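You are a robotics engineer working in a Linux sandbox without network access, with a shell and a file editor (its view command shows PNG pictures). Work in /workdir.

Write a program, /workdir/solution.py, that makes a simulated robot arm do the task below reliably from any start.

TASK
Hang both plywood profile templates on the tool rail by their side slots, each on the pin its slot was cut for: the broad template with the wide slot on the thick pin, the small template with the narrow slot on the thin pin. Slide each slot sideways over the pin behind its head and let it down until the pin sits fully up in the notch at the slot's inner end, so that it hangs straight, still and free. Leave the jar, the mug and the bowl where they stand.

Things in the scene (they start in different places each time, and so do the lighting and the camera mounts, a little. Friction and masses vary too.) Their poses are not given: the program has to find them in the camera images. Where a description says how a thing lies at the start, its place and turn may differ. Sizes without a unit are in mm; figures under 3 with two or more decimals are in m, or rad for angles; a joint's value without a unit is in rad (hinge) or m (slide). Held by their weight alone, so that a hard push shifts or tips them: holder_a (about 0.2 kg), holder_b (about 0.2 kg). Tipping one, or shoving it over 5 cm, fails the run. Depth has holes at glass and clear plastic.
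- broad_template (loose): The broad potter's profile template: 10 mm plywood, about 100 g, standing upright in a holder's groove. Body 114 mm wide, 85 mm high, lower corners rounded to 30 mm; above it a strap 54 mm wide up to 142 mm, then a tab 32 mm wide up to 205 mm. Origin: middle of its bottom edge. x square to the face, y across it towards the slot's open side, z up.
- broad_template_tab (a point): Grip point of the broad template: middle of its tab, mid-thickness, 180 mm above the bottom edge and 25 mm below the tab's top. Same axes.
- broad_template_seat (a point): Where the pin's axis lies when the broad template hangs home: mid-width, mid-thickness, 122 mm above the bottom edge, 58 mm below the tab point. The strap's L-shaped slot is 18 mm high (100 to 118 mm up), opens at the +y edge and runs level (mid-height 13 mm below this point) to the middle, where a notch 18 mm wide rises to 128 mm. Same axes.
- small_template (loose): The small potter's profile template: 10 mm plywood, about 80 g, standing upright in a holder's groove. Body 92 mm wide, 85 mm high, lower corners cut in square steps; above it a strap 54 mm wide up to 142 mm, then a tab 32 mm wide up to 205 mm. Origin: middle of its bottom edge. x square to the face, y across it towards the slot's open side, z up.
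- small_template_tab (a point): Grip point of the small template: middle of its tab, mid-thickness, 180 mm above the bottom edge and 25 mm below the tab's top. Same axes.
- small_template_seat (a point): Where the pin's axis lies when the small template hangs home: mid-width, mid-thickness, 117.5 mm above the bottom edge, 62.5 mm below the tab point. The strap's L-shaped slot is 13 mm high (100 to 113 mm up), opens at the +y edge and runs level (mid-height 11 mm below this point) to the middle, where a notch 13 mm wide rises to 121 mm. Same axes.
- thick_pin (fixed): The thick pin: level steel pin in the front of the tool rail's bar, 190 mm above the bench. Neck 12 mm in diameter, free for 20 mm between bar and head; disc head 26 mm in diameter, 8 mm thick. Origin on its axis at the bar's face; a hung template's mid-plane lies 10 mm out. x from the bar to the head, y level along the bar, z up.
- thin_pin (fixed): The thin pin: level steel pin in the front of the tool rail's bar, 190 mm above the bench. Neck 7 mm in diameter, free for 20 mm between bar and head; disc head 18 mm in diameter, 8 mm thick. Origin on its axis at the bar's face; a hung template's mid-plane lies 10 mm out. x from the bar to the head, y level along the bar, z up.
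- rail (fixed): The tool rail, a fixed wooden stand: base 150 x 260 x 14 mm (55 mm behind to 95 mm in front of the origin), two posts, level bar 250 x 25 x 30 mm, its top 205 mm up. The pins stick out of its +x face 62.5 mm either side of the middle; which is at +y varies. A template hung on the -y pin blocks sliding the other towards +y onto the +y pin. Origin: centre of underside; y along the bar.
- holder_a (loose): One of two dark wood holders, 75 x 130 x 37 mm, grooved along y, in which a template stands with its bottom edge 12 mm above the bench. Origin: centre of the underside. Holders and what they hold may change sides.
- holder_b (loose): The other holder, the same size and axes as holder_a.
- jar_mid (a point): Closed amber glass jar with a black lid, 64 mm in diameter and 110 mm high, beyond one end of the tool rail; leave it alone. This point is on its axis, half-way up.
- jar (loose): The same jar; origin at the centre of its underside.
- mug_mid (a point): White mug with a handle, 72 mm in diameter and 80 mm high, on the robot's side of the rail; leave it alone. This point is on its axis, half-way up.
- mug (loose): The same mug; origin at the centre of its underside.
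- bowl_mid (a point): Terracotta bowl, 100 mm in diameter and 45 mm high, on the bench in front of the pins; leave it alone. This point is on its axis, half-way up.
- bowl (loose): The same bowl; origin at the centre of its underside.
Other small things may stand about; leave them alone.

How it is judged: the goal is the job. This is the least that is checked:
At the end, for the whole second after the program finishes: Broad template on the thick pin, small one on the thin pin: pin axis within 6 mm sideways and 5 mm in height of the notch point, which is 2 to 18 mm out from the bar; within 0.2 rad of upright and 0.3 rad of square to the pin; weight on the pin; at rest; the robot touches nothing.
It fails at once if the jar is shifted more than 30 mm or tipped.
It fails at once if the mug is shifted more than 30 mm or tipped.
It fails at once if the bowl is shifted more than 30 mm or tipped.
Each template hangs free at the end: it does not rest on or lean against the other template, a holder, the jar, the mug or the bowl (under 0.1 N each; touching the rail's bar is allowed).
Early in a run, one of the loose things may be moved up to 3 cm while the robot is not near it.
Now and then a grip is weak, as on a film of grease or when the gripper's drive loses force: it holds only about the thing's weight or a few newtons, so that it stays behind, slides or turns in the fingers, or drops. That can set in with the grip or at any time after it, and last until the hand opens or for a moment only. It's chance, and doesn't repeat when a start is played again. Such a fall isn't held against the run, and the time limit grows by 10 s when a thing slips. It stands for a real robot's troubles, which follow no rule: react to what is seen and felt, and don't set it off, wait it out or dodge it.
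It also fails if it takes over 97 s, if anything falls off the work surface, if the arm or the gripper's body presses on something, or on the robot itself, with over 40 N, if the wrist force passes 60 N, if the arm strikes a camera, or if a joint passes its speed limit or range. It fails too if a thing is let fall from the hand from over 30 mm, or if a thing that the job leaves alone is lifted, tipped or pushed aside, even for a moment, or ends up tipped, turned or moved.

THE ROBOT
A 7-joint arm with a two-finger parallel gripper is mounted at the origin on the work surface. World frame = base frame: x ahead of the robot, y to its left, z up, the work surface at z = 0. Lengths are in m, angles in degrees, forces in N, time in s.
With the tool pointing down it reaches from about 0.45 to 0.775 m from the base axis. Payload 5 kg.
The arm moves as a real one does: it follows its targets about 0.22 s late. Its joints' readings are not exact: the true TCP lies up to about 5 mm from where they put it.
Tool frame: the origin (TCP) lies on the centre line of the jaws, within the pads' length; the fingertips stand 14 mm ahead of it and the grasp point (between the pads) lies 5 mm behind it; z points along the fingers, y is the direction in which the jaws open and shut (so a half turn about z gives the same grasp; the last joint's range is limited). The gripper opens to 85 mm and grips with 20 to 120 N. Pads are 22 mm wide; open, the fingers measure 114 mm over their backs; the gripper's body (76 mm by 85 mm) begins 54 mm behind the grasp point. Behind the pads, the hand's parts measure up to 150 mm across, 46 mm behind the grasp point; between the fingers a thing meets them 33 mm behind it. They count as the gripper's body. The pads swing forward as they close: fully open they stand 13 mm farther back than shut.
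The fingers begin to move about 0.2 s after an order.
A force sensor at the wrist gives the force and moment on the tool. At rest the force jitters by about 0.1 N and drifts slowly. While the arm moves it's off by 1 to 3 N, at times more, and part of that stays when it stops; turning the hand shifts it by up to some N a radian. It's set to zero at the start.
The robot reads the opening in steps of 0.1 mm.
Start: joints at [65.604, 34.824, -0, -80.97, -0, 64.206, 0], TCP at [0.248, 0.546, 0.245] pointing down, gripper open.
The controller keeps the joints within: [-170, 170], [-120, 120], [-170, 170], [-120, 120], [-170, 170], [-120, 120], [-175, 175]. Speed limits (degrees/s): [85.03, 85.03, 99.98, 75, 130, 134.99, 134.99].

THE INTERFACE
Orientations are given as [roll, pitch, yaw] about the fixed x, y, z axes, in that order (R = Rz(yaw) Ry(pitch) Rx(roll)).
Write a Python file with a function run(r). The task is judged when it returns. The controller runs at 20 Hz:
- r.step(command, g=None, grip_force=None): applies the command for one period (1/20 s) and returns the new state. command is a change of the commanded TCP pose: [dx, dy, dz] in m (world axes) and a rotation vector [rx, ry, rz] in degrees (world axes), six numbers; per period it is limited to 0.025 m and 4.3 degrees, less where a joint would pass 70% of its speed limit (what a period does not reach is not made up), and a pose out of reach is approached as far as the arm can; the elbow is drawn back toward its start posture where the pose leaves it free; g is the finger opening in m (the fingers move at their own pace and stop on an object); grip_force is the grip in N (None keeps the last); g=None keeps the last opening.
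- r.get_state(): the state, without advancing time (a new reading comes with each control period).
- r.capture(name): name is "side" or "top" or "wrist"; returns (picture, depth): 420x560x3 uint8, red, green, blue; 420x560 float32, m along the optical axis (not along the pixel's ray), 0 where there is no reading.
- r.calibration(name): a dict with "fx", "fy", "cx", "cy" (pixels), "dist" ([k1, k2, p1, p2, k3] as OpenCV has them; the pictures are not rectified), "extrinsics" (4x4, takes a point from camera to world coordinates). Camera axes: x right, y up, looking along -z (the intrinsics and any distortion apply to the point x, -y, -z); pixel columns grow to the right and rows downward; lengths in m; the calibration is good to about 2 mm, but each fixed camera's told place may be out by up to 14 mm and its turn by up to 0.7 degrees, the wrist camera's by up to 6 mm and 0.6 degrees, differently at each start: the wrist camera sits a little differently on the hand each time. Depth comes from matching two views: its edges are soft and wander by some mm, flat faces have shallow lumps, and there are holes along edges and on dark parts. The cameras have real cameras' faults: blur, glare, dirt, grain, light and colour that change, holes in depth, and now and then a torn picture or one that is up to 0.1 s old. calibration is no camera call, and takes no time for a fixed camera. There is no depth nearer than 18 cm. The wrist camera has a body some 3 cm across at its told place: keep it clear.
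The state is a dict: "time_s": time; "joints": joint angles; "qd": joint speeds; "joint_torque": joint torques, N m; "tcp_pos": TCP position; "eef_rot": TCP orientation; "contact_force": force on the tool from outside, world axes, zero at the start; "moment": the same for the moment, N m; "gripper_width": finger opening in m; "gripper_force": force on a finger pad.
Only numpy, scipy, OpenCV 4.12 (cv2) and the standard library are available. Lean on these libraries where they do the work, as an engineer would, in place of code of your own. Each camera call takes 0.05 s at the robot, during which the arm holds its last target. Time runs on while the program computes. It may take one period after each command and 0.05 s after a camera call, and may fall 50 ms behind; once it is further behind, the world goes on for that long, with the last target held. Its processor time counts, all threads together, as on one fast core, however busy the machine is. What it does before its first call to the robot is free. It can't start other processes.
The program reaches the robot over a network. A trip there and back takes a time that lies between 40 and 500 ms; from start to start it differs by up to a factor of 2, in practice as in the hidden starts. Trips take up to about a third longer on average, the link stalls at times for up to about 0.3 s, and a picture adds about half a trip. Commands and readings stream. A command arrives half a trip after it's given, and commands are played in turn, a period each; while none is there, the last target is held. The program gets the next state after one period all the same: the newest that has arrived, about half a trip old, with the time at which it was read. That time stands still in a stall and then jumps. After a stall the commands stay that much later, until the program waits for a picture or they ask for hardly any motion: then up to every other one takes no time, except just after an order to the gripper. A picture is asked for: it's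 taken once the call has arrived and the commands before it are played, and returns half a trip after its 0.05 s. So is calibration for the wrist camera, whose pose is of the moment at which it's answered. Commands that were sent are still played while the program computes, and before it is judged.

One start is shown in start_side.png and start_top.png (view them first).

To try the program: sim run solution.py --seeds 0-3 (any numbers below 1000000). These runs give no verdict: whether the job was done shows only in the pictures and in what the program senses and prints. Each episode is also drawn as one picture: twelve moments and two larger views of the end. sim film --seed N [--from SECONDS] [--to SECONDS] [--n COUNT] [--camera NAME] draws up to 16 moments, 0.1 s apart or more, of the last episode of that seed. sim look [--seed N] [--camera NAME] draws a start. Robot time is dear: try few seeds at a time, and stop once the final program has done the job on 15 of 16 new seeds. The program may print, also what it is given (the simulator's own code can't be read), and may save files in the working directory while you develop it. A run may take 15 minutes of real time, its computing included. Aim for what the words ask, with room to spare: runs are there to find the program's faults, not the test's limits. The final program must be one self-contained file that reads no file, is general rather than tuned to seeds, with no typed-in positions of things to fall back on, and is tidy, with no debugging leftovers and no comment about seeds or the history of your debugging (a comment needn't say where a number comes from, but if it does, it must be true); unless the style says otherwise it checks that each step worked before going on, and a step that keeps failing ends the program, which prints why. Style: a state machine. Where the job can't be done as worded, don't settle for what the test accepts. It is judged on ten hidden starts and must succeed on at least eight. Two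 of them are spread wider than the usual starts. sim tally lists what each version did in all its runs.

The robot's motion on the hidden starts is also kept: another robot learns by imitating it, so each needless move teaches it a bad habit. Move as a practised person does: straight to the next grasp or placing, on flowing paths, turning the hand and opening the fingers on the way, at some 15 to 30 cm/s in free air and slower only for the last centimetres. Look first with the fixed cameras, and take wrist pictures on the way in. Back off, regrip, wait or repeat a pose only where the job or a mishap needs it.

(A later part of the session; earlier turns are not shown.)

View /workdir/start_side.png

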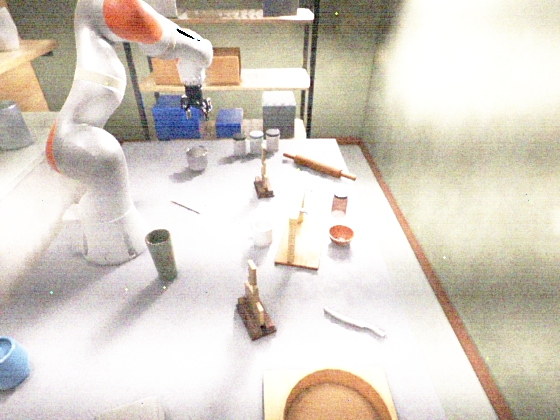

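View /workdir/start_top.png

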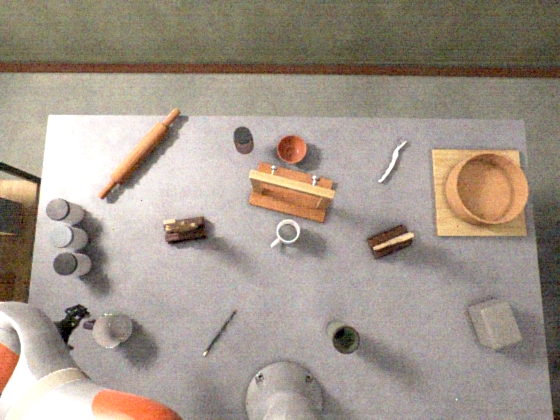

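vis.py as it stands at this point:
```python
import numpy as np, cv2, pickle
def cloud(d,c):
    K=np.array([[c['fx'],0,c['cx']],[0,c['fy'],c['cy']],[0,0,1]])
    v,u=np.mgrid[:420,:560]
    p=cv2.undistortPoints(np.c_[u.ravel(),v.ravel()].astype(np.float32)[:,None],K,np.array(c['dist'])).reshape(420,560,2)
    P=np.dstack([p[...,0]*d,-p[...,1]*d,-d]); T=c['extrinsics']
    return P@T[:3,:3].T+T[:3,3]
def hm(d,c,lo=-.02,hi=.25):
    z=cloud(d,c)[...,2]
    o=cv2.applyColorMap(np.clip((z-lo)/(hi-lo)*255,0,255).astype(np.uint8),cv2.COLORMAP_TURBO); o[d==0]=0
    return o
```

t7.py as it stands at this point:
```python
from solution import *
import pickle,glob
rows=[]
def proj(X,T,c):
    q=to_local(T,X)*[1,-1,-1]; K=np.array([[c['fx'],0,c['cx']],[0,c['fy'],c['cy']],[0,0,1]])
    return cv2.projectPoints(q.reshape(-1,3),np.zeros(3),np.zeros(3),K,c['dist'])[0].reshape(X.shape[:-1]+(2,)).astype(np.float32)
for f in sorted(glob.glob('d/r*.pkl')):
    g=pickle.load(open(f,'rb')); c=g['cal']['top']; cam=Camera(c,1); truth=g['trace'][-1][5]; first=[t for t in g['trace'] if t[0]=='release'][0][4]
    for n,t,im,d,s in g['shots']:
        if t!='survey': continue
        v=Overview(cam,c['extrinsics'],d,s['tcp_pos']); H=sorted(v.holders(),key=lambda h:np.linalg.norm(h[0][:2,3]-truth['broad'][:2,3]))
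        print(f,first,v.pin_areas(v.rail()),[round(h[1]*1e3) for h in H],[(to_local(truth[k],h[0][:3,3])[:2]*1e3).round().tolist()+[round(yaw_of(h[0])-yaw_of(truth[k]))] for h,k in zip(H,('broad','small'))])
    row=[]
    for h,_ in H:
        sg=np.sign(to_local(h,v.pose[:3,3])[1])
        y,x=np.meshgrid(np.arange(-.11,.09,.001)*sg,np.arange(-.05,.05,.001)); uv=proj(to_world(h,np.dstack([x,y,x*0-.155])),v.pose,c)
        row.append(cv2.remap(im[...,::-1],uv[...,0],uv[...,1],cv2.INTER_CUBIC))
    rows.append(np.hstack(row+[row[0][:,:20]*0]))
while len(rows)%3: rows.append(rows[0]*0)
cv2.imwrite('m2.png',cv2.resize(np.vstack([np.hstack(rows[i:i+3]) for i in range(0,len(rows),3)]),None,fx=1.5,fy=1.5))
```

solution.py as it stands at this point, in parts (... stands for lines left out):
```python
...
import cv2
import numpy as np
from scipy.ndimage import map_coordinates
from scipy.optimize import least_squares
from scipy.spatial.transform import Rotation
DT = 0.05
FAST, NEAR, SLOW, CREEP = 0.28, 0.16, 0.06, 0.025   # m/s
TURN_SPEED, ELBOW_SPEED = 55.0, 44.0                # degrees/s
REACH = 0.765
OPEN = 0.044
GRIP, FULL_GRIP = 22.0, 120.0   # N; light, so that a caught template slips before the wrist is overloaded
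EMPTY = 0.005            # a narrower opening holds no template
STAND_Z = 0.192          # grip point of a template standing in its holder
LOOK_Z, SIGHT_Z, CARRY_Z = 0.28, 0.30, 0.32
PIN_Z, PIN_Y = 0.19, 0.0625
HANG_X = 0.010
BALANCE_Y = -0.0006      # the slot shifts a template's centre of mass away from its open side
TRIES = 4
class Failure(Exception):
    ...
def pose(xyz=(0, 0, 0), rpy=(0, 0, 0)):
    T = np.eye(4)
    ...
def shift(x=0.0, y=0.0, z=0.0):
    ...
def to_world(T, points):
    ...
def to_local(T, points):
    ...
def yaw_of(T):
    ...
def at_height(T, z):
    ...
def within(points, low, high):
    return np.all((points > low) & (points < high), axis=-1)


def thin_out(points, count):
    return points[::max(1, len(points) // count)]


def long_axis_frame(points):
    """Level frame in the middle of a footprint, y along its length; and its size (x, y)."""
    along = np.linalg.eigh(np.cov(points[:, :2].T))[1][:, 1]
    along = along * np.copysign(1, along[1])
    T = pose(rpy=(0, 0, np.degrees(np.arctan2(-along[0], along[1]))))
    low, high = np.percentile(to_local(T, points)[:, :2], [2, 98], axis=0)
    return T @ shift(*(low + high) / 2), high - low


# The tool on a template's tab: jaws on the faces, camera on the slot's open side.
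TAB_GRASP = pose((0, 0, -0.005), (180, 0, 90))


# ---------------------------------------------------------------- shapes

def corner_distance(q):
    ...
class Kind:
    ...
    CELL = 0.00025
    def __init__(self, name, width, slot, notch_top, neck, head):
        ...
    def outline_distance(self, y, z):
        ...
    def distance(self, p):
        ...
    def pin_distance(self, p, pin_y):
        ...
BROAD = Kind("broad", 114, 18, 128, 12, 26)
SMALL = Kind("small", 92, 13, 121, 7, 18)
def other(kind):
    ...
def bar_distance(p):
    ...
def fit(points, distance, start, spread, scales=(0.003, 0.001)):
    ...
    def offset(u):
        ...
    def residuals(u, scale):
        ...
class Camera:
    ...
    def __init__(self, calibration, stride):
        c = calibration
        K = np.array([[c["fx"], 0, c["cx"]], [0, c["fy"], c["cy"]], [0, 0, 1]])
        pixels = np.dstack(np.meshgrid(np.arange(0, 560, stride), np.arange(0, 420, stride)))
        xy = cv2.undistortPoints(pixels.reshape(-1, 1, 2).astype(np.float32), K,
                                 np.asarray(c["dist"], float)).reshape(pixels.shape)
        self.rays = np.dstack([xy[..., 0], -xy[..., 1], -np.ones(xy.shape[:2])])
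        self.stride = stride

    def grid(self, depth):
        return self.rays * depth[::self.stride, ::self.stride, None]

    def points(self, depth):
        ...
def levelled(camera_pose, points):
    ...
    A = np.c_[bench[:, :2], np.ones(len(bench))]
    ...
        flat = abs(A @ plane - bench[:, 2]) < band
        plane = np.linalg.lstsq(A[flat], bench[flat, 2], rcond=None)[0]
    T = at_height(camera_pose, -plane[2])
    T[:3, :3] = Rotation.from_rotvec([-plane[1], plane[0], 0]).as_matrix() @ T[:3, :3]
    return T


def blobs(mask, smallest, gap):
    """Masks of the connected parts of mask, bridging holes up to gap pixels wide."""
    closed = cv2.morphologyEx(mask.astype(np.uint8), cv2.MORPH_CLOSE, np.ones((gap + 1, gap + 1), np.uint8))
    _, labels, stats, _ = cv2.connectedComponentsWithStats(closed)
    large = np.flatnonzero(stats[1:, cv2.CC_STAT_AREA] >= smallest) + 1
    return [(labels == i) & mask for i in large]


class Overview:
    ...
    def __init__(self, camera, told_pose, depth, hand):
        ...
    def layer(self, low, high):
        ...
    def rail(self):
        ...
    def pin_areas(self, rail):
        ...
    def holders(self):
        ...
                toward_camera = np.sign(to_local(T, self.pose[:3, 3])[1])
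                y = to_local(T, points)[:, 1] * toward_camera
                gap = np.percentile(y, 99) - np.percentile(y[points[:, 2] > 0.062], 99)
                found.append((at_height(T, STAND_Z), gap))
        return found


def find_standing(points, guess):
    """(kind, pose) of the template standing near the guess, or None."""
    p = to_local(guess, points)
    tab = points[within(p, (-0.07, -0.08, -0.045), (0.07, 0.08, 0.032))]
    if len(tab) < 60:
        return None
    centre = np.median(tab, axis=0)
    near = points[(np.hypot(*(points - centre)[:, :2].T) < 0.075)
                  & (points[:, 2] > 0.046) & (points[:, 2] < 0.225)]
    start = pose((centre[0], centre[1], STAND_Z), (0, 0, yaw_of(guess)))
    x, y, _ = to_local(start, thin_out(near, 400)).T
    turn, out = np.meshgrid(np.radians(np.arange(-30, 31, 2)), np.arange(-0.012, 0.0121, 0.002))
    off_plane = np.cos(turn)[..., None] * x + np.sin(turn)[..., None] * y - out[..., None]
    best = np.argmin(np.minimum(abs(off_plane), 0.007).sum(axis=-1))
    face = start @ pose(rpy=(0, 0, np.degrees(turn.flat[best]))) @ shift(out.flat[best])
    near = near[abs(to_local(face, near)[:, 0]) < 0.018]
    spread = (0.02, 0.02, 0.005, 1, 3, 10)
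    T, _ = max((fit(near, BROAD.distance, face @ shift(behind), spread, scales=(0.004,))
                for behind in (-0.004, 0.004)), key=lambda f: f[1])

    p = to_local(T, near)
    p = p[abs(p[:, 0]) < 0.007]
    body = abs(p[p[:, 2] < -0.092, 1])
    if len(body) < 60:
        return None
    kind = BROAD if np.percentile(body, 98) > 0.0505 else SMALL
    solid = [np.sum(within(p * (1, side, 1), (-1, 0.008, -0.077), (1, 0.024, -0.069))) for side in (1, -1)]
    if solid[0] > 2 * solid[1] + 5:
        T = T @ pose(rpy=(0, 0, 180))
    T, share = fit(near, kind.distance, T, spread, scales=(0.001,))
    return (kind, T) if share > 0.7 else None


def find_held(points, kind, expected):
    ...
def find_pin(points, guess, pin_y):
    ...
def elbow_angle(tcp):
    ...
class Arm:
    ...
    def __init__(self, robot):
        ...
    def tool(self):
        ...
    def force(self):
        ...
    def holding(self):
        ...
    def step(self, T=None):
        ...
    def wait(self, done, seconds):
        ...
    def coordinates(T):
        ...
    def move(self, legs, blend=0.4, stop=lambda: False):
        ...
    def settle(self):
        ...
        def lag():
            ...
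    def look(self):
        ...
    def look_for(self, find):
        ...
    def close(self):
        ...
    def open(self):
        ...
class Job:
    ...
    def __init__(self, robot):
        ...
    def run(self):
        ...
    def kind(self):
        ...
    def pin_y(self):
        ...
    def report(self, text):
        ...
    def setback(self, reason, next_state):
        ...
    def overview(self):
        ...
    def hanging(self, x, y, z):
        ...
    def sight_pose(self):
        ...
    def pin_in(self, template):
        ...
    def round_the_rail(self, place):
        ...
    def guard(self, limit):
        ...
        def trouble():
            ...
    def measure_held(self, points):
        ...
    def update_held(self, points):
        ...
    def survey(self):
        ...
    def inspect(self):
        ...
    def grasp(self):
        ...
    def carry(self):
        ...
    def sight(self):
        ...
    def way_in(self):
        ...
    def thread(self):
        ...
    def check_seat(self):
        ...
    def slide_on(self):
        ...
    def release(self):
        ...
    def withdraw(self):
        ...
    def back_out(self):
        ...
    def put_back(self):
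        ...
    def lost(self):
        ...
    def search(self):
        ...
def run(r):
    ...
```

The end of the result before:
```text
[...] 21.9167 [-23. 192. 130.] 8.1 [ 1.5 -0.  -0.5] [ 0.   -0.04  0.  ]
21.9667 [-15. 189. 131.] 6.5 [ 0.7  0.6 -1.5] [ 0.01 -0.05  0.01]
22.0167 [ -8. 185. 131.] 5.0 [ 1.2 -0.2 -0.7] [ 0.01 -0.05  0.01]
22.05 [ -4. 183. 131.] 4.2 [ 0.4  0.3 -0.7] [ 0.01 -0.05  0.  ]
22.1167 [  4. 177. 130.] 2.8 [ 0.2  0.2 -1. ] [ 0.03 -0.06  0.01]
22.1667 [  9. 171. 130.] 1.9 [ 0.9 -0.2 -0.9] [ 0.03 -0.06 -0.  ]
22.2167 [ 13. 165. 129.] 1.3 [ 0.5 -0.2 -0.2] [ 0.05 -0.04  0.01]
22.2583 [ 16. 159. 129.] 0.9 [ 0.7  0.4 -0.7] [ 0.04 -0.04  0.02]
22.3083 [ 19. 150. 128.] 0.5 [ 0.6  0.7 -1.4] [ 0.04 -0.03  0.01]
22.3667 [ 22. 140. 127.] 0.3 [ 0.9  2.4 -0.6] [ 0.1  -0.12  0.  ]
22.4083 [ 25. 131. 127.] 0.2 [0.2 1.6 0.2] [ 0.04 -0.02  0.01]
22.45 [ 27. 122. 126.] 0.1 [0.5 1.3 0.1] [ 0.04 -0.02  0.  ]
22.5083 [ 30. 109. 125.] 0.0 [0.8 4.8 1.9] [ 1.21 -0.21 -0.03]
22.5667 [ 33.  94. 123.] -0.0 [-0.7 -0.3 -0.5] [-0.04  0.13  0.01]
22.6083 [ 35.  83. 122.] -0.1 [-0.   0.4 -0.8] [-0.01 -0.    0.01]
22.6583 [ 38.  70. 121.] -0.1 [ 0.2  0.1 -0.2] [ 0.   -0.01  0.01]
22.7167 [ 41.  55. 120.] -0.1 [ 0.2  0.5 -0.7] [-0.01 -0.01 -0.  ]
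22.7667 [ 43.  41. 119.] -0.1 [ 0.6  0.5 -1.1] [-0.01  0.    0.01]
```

```bash
cd /workdir; sed -i 's/v.pin_areas(v.rail()),/None if v.rail() is None else v.pin_areas(v.rail()),/; s/for h,_ in H:/for h,_ in H[:2]:/' t7.py; python3 t7.py | tail -n +15
```

View /workdir/m2.png

```text
d/r009.pkl small None [3, 21] [[-7.0, -2.0, -4], [-10.0, 7.0, 4]]
d/r009.pkl small None [3, 11, 23] [[-7.0, -2.0, -5], [62.0, -326.0, -21]]
d/r009.pkl small None [3, 3, 25] [[-6.0, -1.0, -6], [69.0, -305.0, -10]]
d/r009.pkl small [54 81] [1, 27] [[-6.0, -2.0, 2], [-11.0, 5.0, 5]]
d/r010.pkl small [66 67] [6, 20] [[-0.0, 2.0, 4], [4.0, -14.0, -15]]
d/r010.pkl small [55 78] [5, 13] [[-3.0, 3.0, 3], [2.0, -18.0, -14]]
d/r010.pkl small [64 68] [2, 18] [[-2.0, 4.0, 5], [1.0, -13.0, -14]]
d/r011.pkl broad [81 54] [12, 23] [[-1.0, 21.0, -1], [-4.0, 17.0, 5]]
d/r012.pkl small [ 52 108] [11, 36] [[6.0, 8.0, 5], [12.0, -15.0, 3]]
d/r013.pkl small [50 72] [20, 27] [[-11.0, 1.0, 1], [-3.0, 4.0, -3]]
d/r013.pkl small [46 73] [24, 25] [[-10.0, -4.0, 2], [-3.0, 1.0, -7]]
d/r014.pkl small [63 86] [26, 19] [[-1.0, 15.0, 8], [-15.0, -4.0, -7]]
d/r014.pkl small [64 66] [25, 23] [[-8.0, 13.0, 5], [-12.0, -1.0, -10]]
d/r014.pkl small [50 73] [23, 22] [[-1.0, 16.0, 7], [-14.0, -1.0, -8]]
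d/r015.pkl small [48 98] [21, 21] [[14.0, 21.0, -1], [11.0, 15.0, 8]]
d/r016.pkl broad [95 49] [20, 11] [[2.0, 15.0, 3], [0.0, 18.0, 0]]
```

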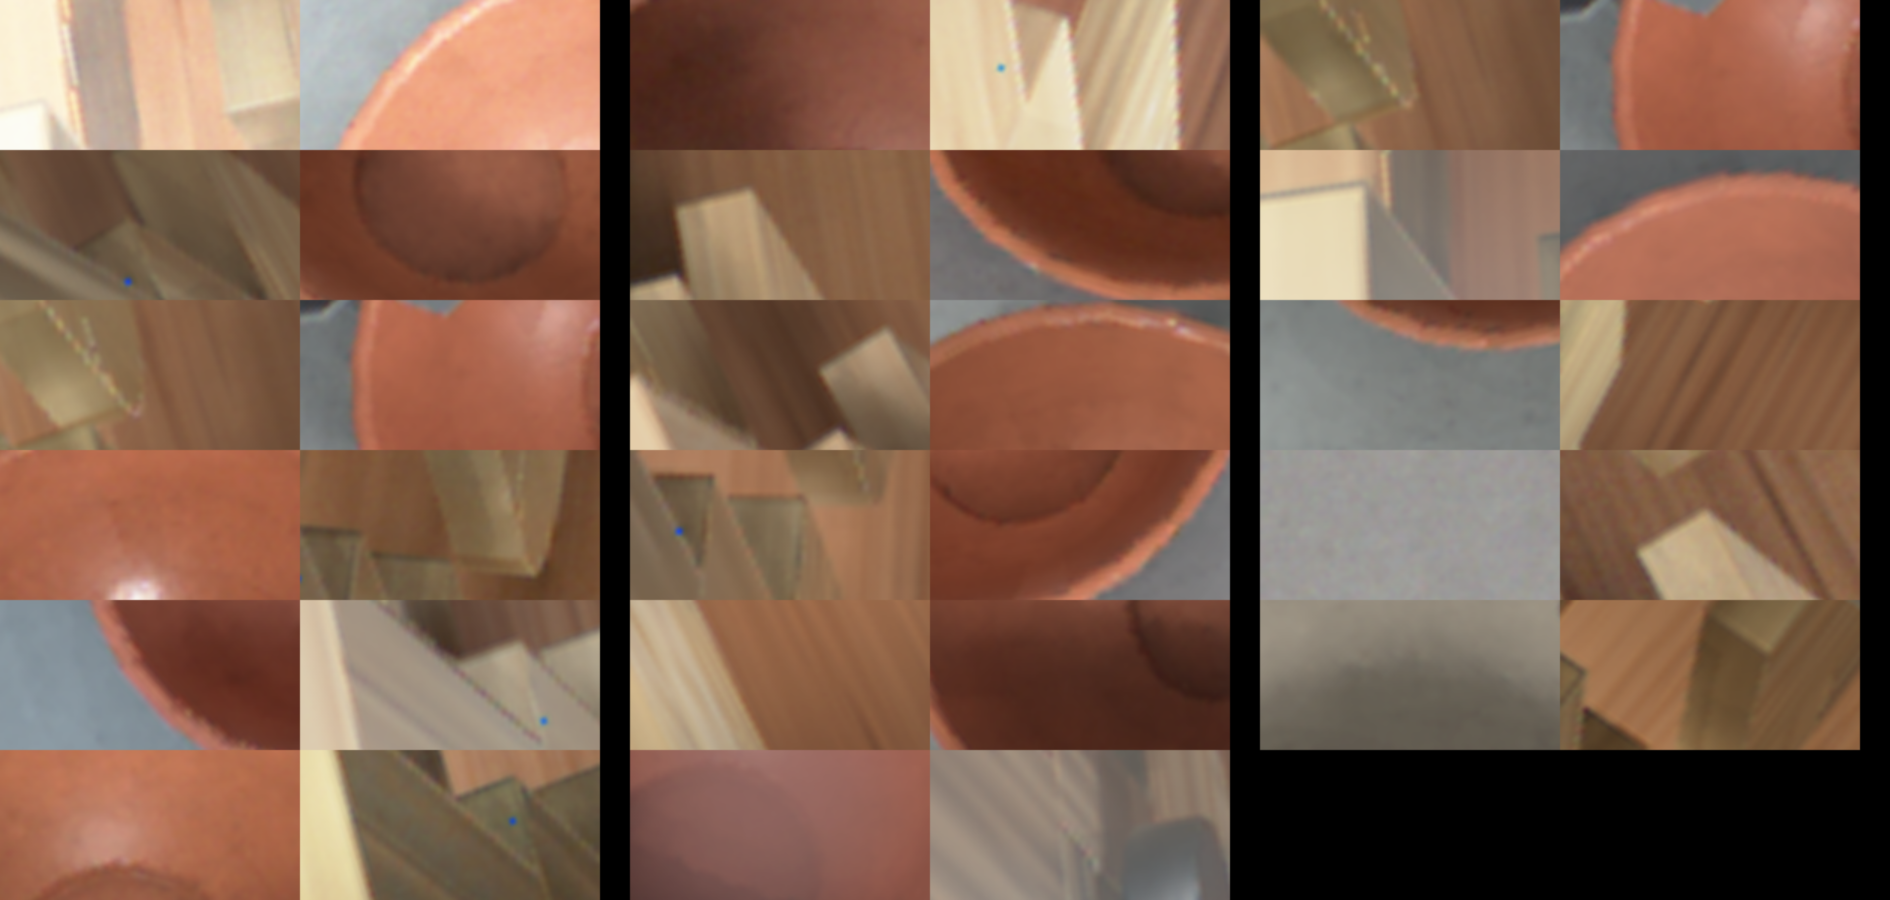

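```bash
cd /workdir; cat > t8.py <<'E'
from solution import *
import pickle,glob
from vis import hm
rows=[];D=[]
def proj(X,T,c):
    q=to_local(T,X)*[1,-1,-1]; K=np.array([[c['fx'],0,c['cx']],[0,c['fy'],c['cy']],[0,0,1]])
    return cv2.projectPoints(q.reshape(-1,3),np.zeros(3),np.zeros(3),K,c['dist'])[0].reshape(X.shape[:-1]+(2,)).astype(np.float32)
for f in sorted(glob.glob('d/r*.pkl')):
    g=pickle.load(open(f,'rb')); c=g['cal']['top']; tr=g['trace']; truth=tr[-1][5]; R=[t for t in tr if t[0]=='release']
    if not R: continue
    S=[s for s in g['shots'] if s[1]=='survey']
    D.append(dict(f=f,c=c,places=truth,first=R[0][4],rail=R[0][2],shots=S))
    n,t,im,d,s=S[0]; row=[]; im=im[...,::-1]; H=hm(d,c)
    y,x=np.meshgrid(np.arange(.16,-.16,-.0015),np.arange(.08,-.07,-.0015)); uv=proj(to_world(R[0][2],np.dstack([x,y,x*0+.01])),c['extrinsics'],c)
    row+=[cv2.remap(im,uv[...,0],uv[...,1],cv2.INTER_CUBIC),cv2.remap(H,uv[...,0],uv[...,1],0)]
    for k in('broad','small'):
        h=truth[k]; sg=np.sign(to_local(h,c['extrinsics'][:3,3])[1])
        y,x=np.meshgrid(np.arange(-.12,.1,.001)*sg,np.arange(-.05,.05,.001)); uv=proj(to_world(h,np.dstack([x,y,x*0-.155])),c['extrinsics'],c)
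        row.append(cv2.remap(im,uv[...,0],uv[...,1],cv2.INTER_CUBIC))
    rows.append(np.hstack([r[:100] for r in row]))
pickle.dump(D,open('survey.pkl','wb'))
while len(rows)%2: rows.append(rows[0]*0)
cv2.imwrite('m2.png',cv2.resize(np.vstack([np.hstack(rows[i:i+2]) for i in range(0,len(rows),2)]),None,fx=1.15,fy=1.15))
E
python3 t8.py
```

View /workdir/m2.png

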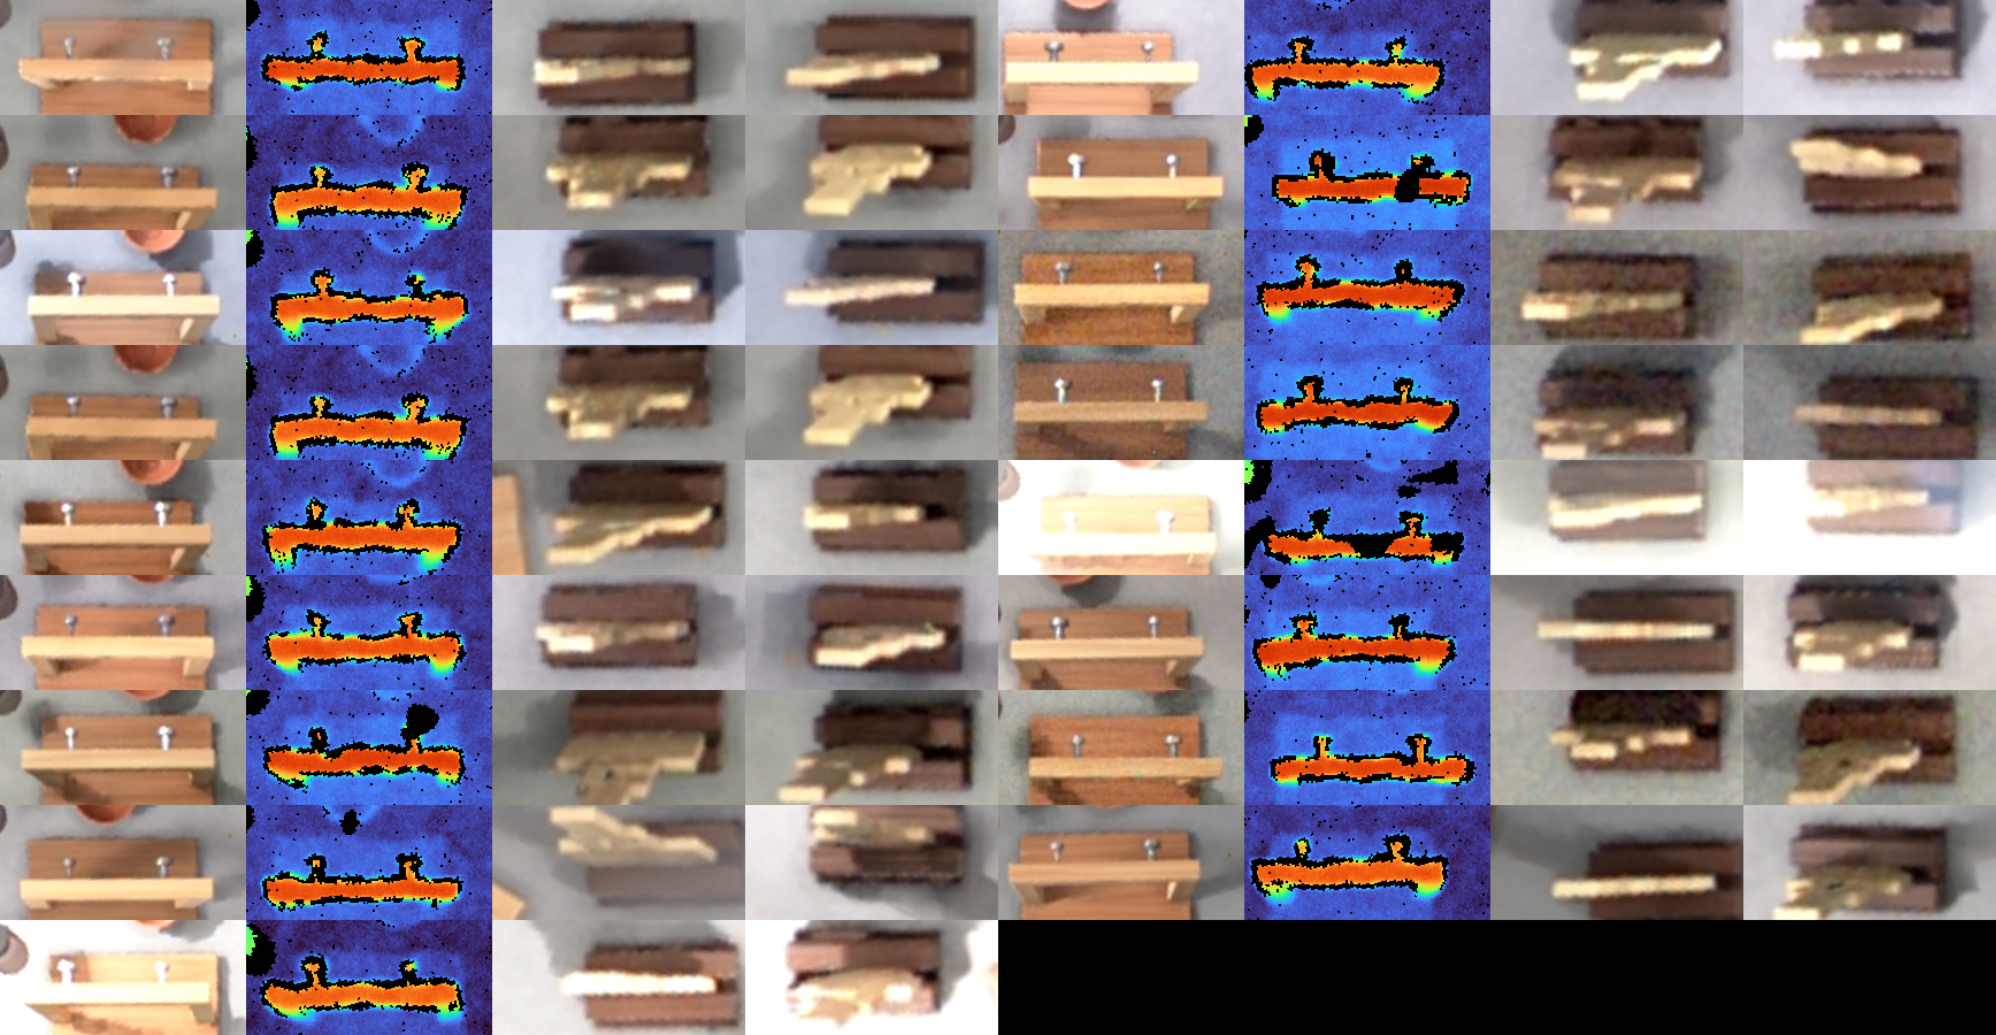

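```bash
cd /workdir; python3 - <<'E'
s=open('solution.py').read()
def rep(a,b):
    global s
    assert s.count(a)==1,a
    s=s.replace(a,b)
a=s.index("def long_axis_frame"); b=s.index("# The tool on a template's tab")
s=s[:a]+s[b:]
rep('''        self.stride = stride

    def grid(self, depth):
        return self.rays * depth[::self.stride, ::self.stride, None]
''','''        self.stride, self.K, self.dist = stride, K, np.asarray(c["dist"], float)

    def pixels(self, points):
        """Where camera-frame points show in the picture."""
        xy = points[..., :2] * (1, -1) / -points[..., 2:]
        r2 = np.sum(xy * xy, axis=-1, keepdims=True)
        k1, k2, _, _, k3 = self.dist
        xy = xy * (1 + r2 * (k1 + r2 * (k2 + r2 * k3)))
        return (xy * self.K.diagonal()[:2] + self.K[:2, 2]).astype(np.float32)

    def grid(self, depth):
        return self.rays * depth[::self.stride, ::self.stride, None]
''')
a=s.index("def blobs("); b=s.index("def find_standing")
s=s[:a]+'''def match_rectangle(points, weights, centre, size, yaws):
    """Level rectangle (x, y size) within 0.3 m of centre that covers the most weight: (pose, weight)."""
    cell, cells = 0.003, 200
    box = np.round(np.array(size) / cell).astype(int) | 1
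    best = None, -np.inf
    for yaw in yaws:
        T = pose((centre[0], centre[1], 0), (0, 0, yaw))
        i, j = np.clip(np.round(to_local(T, points)[:, :2] / cell) + cells // 2, 0, cells - 1).astype(int).T
        grid = np.bincount(i * cells + j, weights, cells * cells).reshape(cells, cells).astype(np.float32)
        cover = cv2.blur(cv2.boxFilter(grid, -1, (int(box[1]), int(box[0])), normalize=False), (5, 3))
        _, weight, _, (j, i) = cv2.minMaxLoc(cover)
        if weight > best[1]:
            best = T @ shift((i - cells // 2) * cell, (j - cells // 2) * cell), weight
    return best


class Overview:
    """The bench as the top camera sees it in a few pictures, good to a centimetre or two."""

    def __init__(self, camera, told_pose, pictures, hand):
        self.camera = camera
        self.colour = np.mean([p[0] for p in pictures], axis=0, dtype=np.float32)
        depths = np.array([p[1] for p in pictures])
        depth = depths.sum(axis=0) / np.maximum((depths > 0).sum(axis=0), 1).astype(np.float32)
        grid = camera.grid(depth)
        self.pose = levelled(told_pose, grid[depth > 0])
        xyz = to_world(self.pose, grid)
        self.raised = np.mean((depths == 0) | (xyz[..., 2] > 0.08), axis=0, dtype=np.float32)
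        points = xyz[(depth > 0) & within(xyz, (0.2, -0.7, -0.02), (0.85, 0.7, 0.23))]
        radius, from_hand = np.hypot(*points[:, :2].T), np.hypot(*(points - hand)[:, :2].T)
        self.points = points[(radius > 0.35) & (radius < 0.85) & (from_hand > 0.09)]

    def pixels(self, T, points):
        return self.camera.pixels(to_local(self.pose, to_world(T, points)))

    def rail(self):
        """The rail's pose: its bar is the one long thing at that height."""
        high = self.points[self.points[:, 2] > 0.18]
        if len(high) < 200:
            return None
        ones, size = np.ones(len(high)), (0.022, 0.24)
        T, _ = match_rectangle(high, ones, np.median(high, axis=0), size, range(-60, 61, 6))
        T, count = match_rectangle(high, ones, T[:3, 3], size, yaw_of(T) + np.arange(-4, 5))
        return T @ shift(0.0125, 0, PIN_Z) if count > 200 else None

    def thick_pin_vote(self, rail):
        """Positive if the pin at +y looks the larger, in depth and against the wood's colour."""
        y, x = np.meshgrid(np.arange(-0.1, 0.1001, 0.002), np.arange(0.008, 0.038, 0.002))
        uv = self.pixels(rail, np.dstack([x, y, np.full(x.shape, 0.005)]))
        red, _, blue = cv2.split(self.colour)
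        votes = []
        for picture in (self.raised, (blue - red) / (blue + red + 1)):
            strip = cv2.remap(picture, uv, None, cv2.INTER_LINEAR)
            along = np.maximum(strip - np.median(strip, axis=1, keepdims=True), 0).sum(axis=0)
            along = np.convolve(along, np.ones(17), "same")
            plus, minus = (along[abs(y[0] - pin_y) < 0.016].max() for pin_y in (PIN_Y, -PIN_Y))
            votes.append(np.log((plus + 1e-3) / (minus + 1e-3)))
        return votes

    def standing(self, rail):
        """Poses of the templates that stand in holders, the clearest first."""
        points = self.points[~within(to_local(rail, self.points), (-0.05, -0.15, -1), (0.045, 0.15, 1))]
        tall, found = points[points[:, 2] > 0.13], []
        while len(tall) > 4:
            top = tall[np.argmax(tall[:, 2])]
            apart = np.hypot(*(tall - top)[:, :2].T) > 0.08
            near = points[np.hypot(*(points - top)[:, :2].T) < 0.12]
            weights = np.select([near[:, 2] < 0.018, near[:, 2] < 0.05], [-1.0, 1.0], 0.3)
            if np.sum(~apart) > 4:
                T, weight = match_rectangle(near, weights, top, (0.066, 0.13), range(-80, 81, 4))
                if weight > 120 and np.hypot(*(T[:3, 3] - top)[:2]) < 0.05:
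                    found.append((weight, at_height(T, STAND_Z)))
            tall = tall[apart]
        return [T for _, T in sorted(found, key=lambda f: -f[0])]

    def broad_vote(self, place):
        """Positive if the picture of what stands at place is better explained as the broad template."""
        return np.log(min(self.misfit(SMALL, place @ pose(rpy=(0, 0, a))) for a in (-6, -3, 0, 3, 6))
                      / min(self.misfit(BROAD, place @ pose(rpy=(0, 0, a))) for a in (-6, -3, 0, 3, 6)))

    def misfit(self, kind, place):
        """Colour variance left over when a template and its holder, drawn at twice the picture's
        scale with one free colour for each sort of face, are shifted to match best."""
        zoom, half, play = 2, 32, 5
        u, v = np.round(self.pixels(place, np.array([0, 0, -0.11]))).astype(int)
        patch = cv2.getRectSubPix(self.colour, (2 * (half + play) + 1,) * 2, (float(u), float(v)))
        patch = cv2.resize(np.sqrt(patch), None, fx=zoom, fy=zoom)
        labels = np.zeros(((2 * half + 1) * zoom,) * 2, np.uint8)
        eye = to_local(place, self.pose[:3, 3])
        blocks = [(0.034, 0.065, -0.192, -0.155), (0.005, kind.half_width, -0.155, -0.095),
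                  (0.005, 0.027, -0.095, -0.038), (0.005, 0.016, -0.038, 0.025)]
        for n, (x, y, low, high) in enumerate(blocks):
            corners = np.stack(np.meshgrid((-x, x), (-y, y), (low, high), indexing="ij"), axis=-1)
            uv = np.round((self.pixels(place, corners) - (u, v) + half) * zoom * 8).astype(np.int32)
            for axis in range(3):
                face = np.take(uv, int(eye[axis] > 0), axis).reshape(4, 2)[[0, 1, 3, 2]]
                cv2.fillConvexPoly(labels, face, 2 + axis if n else 1, shift=3)
        window = cv2.dilate((labels > 0).astype(np.uint8), np.ones((9, 9), np.uint8)) > 0

        def total(picture, mask):
            return cv2.matchTemplate(picture, mask.astype(np.float32), cv2.TM_CCORR)

        left = total(np.sum(patch * patch, axis=-1), window)
        for label in np.unique(labels):
            mask = window & (labels == label)
            left -= sum(total(channel, mask) ** 2 for channel in cv2.split(patch)) / mask.sum()
        return left.min() / window.sum()


'''+s[b:]
open('solution.py','w').write(s)
E
cat > t9.py <<'E'
from solution import *
import pickle,time
cv2.setNumThreads(1)
for e in pickle.load(open('survey.pkl','rb')):
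    cam=Camera(e['c'],1); S=e['shots']
    for pics in ([[S[0]]]+([S[:2]] if len(S)>1 else [])):
        t=time.time(); v=Overview(cam,e['c']['extrinsics'],[(s[2],s[3]) for s in pics],S[0][4]['tcp_pos']); r=v.rail(); t1=time.time()
        H=v.standing(r); n=len(H); t2=time.time(); H=sorted(H[:2],key=lambda h:np.linalg.norm(h[:2,3]-e['places']['broad'][:2,3]))
        err=lambda T,U:(to_local(U,T[:3,3])[:2]*1e3).round().astype(int).tolist()+[round(yaw_of(T)-yaw_of(U))]
        print(e['f'][2:6],len(pics),err(r,e['rail']),n,[err(h,e['places'][k]) for h,k in zip(H,('broad','small'))],'pin',np.round(np.array(v.thick_pin_vote(r))*(1 if e['first']=='broad' else -1),2),'tpl',np.round([v.broad_vote(h) for h in H],2),np.round([t1-t,t2-t1,time.time()-t2],2))
E
OMP_NUM_THREADS=1 python3 t9.py
```

```text
r000 1 [5, 5, 0] 2 [[9, 14, -3], [6, 1, -2]] pin [0.13 0.39] tpl [ 0.06 -0.32] [0.16 0.07 2.07]
r000 2 [4, 5, 0] 2 [[9, 15, -3], [6, 1, -2]] pin [0.17 0.4 ] tpl [ 0.06 -0.32] [0.05 0.05 2.07]
r001 1 [-2, 15, 0] 2 [[-5, 2, 4], [-8, -3, 1]] pin [0.25 0.5 ] tpl [ 0.15 -0.01] [0.06 0.05 2.04]
r001 2 [-2, 15, 0] 2 [[-4, 2, 4], [-8, -4, 1]] pin [0.29 0.5 ] tpl [ 0.15 -0.01] [0.04 0.05 2.06]
r002 1 [-12, 3, -1] 2 [[-3, 1, -5], [-9, 6, 4]] pin [0.37 0.46] tpl [ 0.12 -0.28] [0.04 0.05 2.  ]
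r003 1 [-1, 4, 1] 2 [[2, 14, 3], [5, 3, -1]] pin [0.45 0.28] tpl [ 0.12 -0.22] [0.06 0.05 1.97]
r003 2 [-2, 4, 0] 2 [[2, 14, 3], [4, 4, -1]] pin [0.38 0.25] tpl [ 0.12 -0.2 ] [0.05 0.05 1.95]
r004 1 [-8, -2, 0] 2 [[1, -3, 4], [-3, 9, 2]] pin [0.48 0.42] tpl [ 0.06 -0.17] [0.04 0.05 1.95]
r005 1 [3, 9, -1] 2 [[3, 13, 1], [10, -4, 3]] pin [0.23 0.56] tpl [ 0.03 -0.34] [0.08 0.05 2.32]
r006 1 [-13, 3, -1] 2 [[-3, 1, -5], [-9, 6, 4]] pin [0.37 0.46] tpl [ 0.12 -0.28] [0.07 0.07 2.18]
r007 1 [-6, 12, 1] 2 [[-2, 16, 2], [-1, 11, -3]] pin [0.37 0.33] tpl [ 0.07 -0.14] [0.1  0.05 2.06]
r008 1 [-12, 0, -1] 2 [[-11, -1, 3], [-8, -12, -2]] pin [0.16 0.28] tpl [ 0.19 -0.03] [0.04 0.05 2.07]
r008 2 [-12, 1, 0] 2 [[-11, -1, 3], [-8, -13, -2]] pin [0.09 0.33] tpl [ 0.19 -0.02] [0.1  0.05 2.07]
r009 1 [-13, 19, -1] 2 [[-6, -3, 5], [-12, 11, -2]] pin [ 0.22 -0.05] tpl [ 0.13 -0.08] [0.09 0.05 2.02]
r009 2 [-10, 8, -1] 2 [[-4, -4, 1], [-9, 7, 2]] pin [0.27 0.15] tpl [ 0.13 -0.06] [0.08 0.05 2.04]
r010 1 [4, -3, 1] 2 [[0, 3, 0], [8, -19, -4]] pin [0.04 0.39] tpl [0.02 0.03] [0.04 0.05 2.  ]
r010 2 [2, -2, 0] 2 [[-2, 1, 0], [6, -19, -4]] pin [0.22 0.41] tpl [0.03 0.01] [0.05 0.06 1.97]
r011 1 [-2, 20, 1] 2 [[-2, 16, -2], [1, 19, -3]] pin [0.33 0.63] tpl [ 0.13 -0.03] [0.04 0.05 1.96]
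r012 1 [8, 5, 1] 2 [[6, 8, 1], [13, -13, -1]] pin [0.41 0.28] tpl [ 0.24 -0.04] [0.04 0.04 1.94]
r013 1 [-10, 5, -1] 2 [[-8, -1, -2], [-3, 2, -1]] pin [ 0.35 -0.05] tpl [ 0.01 -0.14] [0.04 0.05 1.92]
r013 2 [-10, 5, 0] 2 [[-10, -1, -2], [-5, 1, -1]] pin [ 0.33 -0.07] tpl [ 0.01 -0.13] [0.04 0.05 1.87]
r014 1 [-13, 7, 1] 2 [[-6, 14, 1], [-18, 0, 2]] pin [0.28 0.53] tpl [ 0.21 -0.05] [0.04 0.05 2.21]
r014 2 [-9, 7, 1] 2 [[-5, 13, 1], [-16, 0, 2]] pin [0.14 0.47] tpl [ 0.2  -0.04] [0.06 0.06 2.25]
r015 1 [2, 19, 0] 2 [[12, 17, 2], [10, 20, 3]] pin [0.62 0.37] tpl [-0.06 -0.06] [0.05 0.08 2.13]
r016 1 [-3, 3, 2] 2 [[2, 14, 1], [1, 19, -2]] pin [0.57 0.52] tpl [-0.08 -0.03] [0.04 0.05 2.  ]
```

```bash
cd /workdir; python3 - <<'E'
s=open('solution.py').read()
a=s.index("    def broad_vote("); b=s.index("def find_standing")
s=s[:a]+'''    def drawing(self, kind, place, corner):
        """Picture of a template and its holder at twice the camera's scale, from the given pixel on:
        0 bench, 1 holder, 2 to 4 the template's face, edges and tops."""
        labels = np.zeros((160, 160), np.uint8)
        eye = to_local(place, self.pose[:3, 3])
        blocks = [(0.034, 0.065, -0.192, -0.155), (0.005, kind.half_width, -0.155, -0.095),
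                  (0.005, 0.027, -0.095, -0.038), (0.005, 0.016, -0.038, 0.025)]
        for n, (x, y, low, high) in enumerate(blocks):
            corners = np.stack(np.meshgrid((-x, x), (-y, y), (low, high), indexing="ij"), axis=-1)
            uv = np.round((self.pixels(place, corners) - corner) * 16).astype(np.int32)
            for axis in range(3):
                face = np.take(uv, int(eye[axis] > 0), axis).reshape(4, 2)[[0, 1, 3, 2]]
                cv2.fillConvexPoly(labels, face, 2 + axis if n else 1, shift=3)
        return labels

    def broad_vote(self, place):
        """Positive if the broad template explains the picture at place better than the small one.
        Each is drawn, given a free colour for each label, and shifted and turned to match."""
        corner = self.pixels(place, np.array([0, 0, -0.11])) - 40
        patch = cv2.getRectSubPix(self.colour, (90, 90), tuple(float(c) for c in corner + 39.25))
        patch = cv2.resize(np.sqrt(patch), None, fx=2, fy=2).reshape(-1, 3)
        outline = (self.drawing(BROAD, place, corner) > 1).astype(np.uint8)
        v, u = np.nonzero(cv2.dilate(outline, np.ones((9, 9), np.uint8)))
        shifts = np.add.outer(np.arange(5, 16) * 180, np.arange(3, 18)).ravel()
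        colours = patch[np.add.outer(v * 180 + u, shifts)].reshape(len(u), -1)
        energy = np.sum(colours * colours, axis=0)

        def misfit(kind, turn):
            labels = self.drawing(kind, place @ pose(rpy=(0, 0, turn)), corner)[v, u]
            masks = np.float32(labels == np.unique(labels)[:, None])
            explained = np.sum((masks @ colours) ** 2 / masks.sum(axis=1, keepdims=True), axis=0)
            return (energy - explained).reshape(-1, 3).sum(axis=1).min()

        small, broad = (min(misfit(kind, turn) for turn in range(-6, 7, 2)) for kind in (SMALL, BROAD))
        return np.log(small / broad)


'''+s[b:]
open('solution.py','w').write(s)
E
OMP_NUM_THREADS=1 python3 t9.py | cut -d' ' -f1,2,13-
```

```text
r000 1 pin [0.13 0.39] tpl [ 0.1 -0.3] [0.12 0.05 0.08]
r000 2 pin [0.17 0.4 ] tpl [ 0.11 -0.28] [0.05 0.05 0.08]
r001 1 pin [0.25 0.5 ] tpl [ 0.12 -0.02] [0.07 0.05 0.09]
r001 2 pin [0.29 0.5 ] tpl [ 0.09 -0.06] [0.05 0.05 0.09]
r002 1 pin [0.37 0.46] tpl [ 0.26 -0.37] [0.04 0.05 0.11]
r003 1 pin [0.45 0.28] tpl [ 0.   -0.34] [0.06 0.05 0.1 ]
r003 2 pin [0.38 0.25] tpl [ 0.   -0.32] [0.05 0.05 0.1 ]
r004 1 pin [0.48 0.42] tpl [ 0.09 -0.37] [0.1  0.05 0.08]
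r005 1 pin [0.23 0.56] tpl [ 0.04 -0.16] [0.05 0.05 0.08]
r006 1 pin [0.37 0.46] tpl [ 0.26 -0.37] [0.04 0.05 0.14]
r007 1 pin [0.37 0.33] tpl [ 0.16 -0.38] [0.07 0.08 0.09]
r008 1 pin [0.16 0.28] tpl [ 0.26 -0.03] [0.05 0.05 0.08]
r008 2 pin [0.09 0.33] tpl [ 0.27 -0.04] [0.05 0.05 0.08]
r009 1 pin [ 0.22 -0.05] tpl [ 0.38 -0.15] [0.04 0.05 0.07]
r009 2 pin [0.27 0.15] tpl [ 0.38 -0.08] [0.05 0.04 0.07]
r010 1 pin [0.04 0.39] tpl [ 0.03 -0.35] [0.04 0.05 0.08]
r010 2 pin [0.22 0.41] tpl [-0.   -0.35] [0.04 0.05 0.08]
r011 1 pin [0.33 0.63] tpl [ 0.1  -0.15] [0.04 0.05 0.08]
r012 1 pin [0.41 0.28] tpl [0.08 0.01] [0.04 0.07 0.14]
r013 1 pin [ 0.35 -0.05] tpl [ 0.02 -0.16] [0.06 0.06 0.14]
r013 2 pin [ 0.33 -0.07] tpl [ 0.03 -0.18] [0.07 0.06 0.13]
r014 1 pin [0.28 0.53] tpl [ 0.43 -0.05] [0.05 0.06 0.12]
r014 2 pin [0.14 0.47] tpl [ 0.42 -0.05] [0.07 0.07 0.13]
r015 1 pin [0.62 0.37] tpl [ 0.04 -0.  ] [0.06 0.09 0.12]
r016 1 pin [0.57 0.52] tpl [0.07 0.04] [0.07 0.07 0.12]
```

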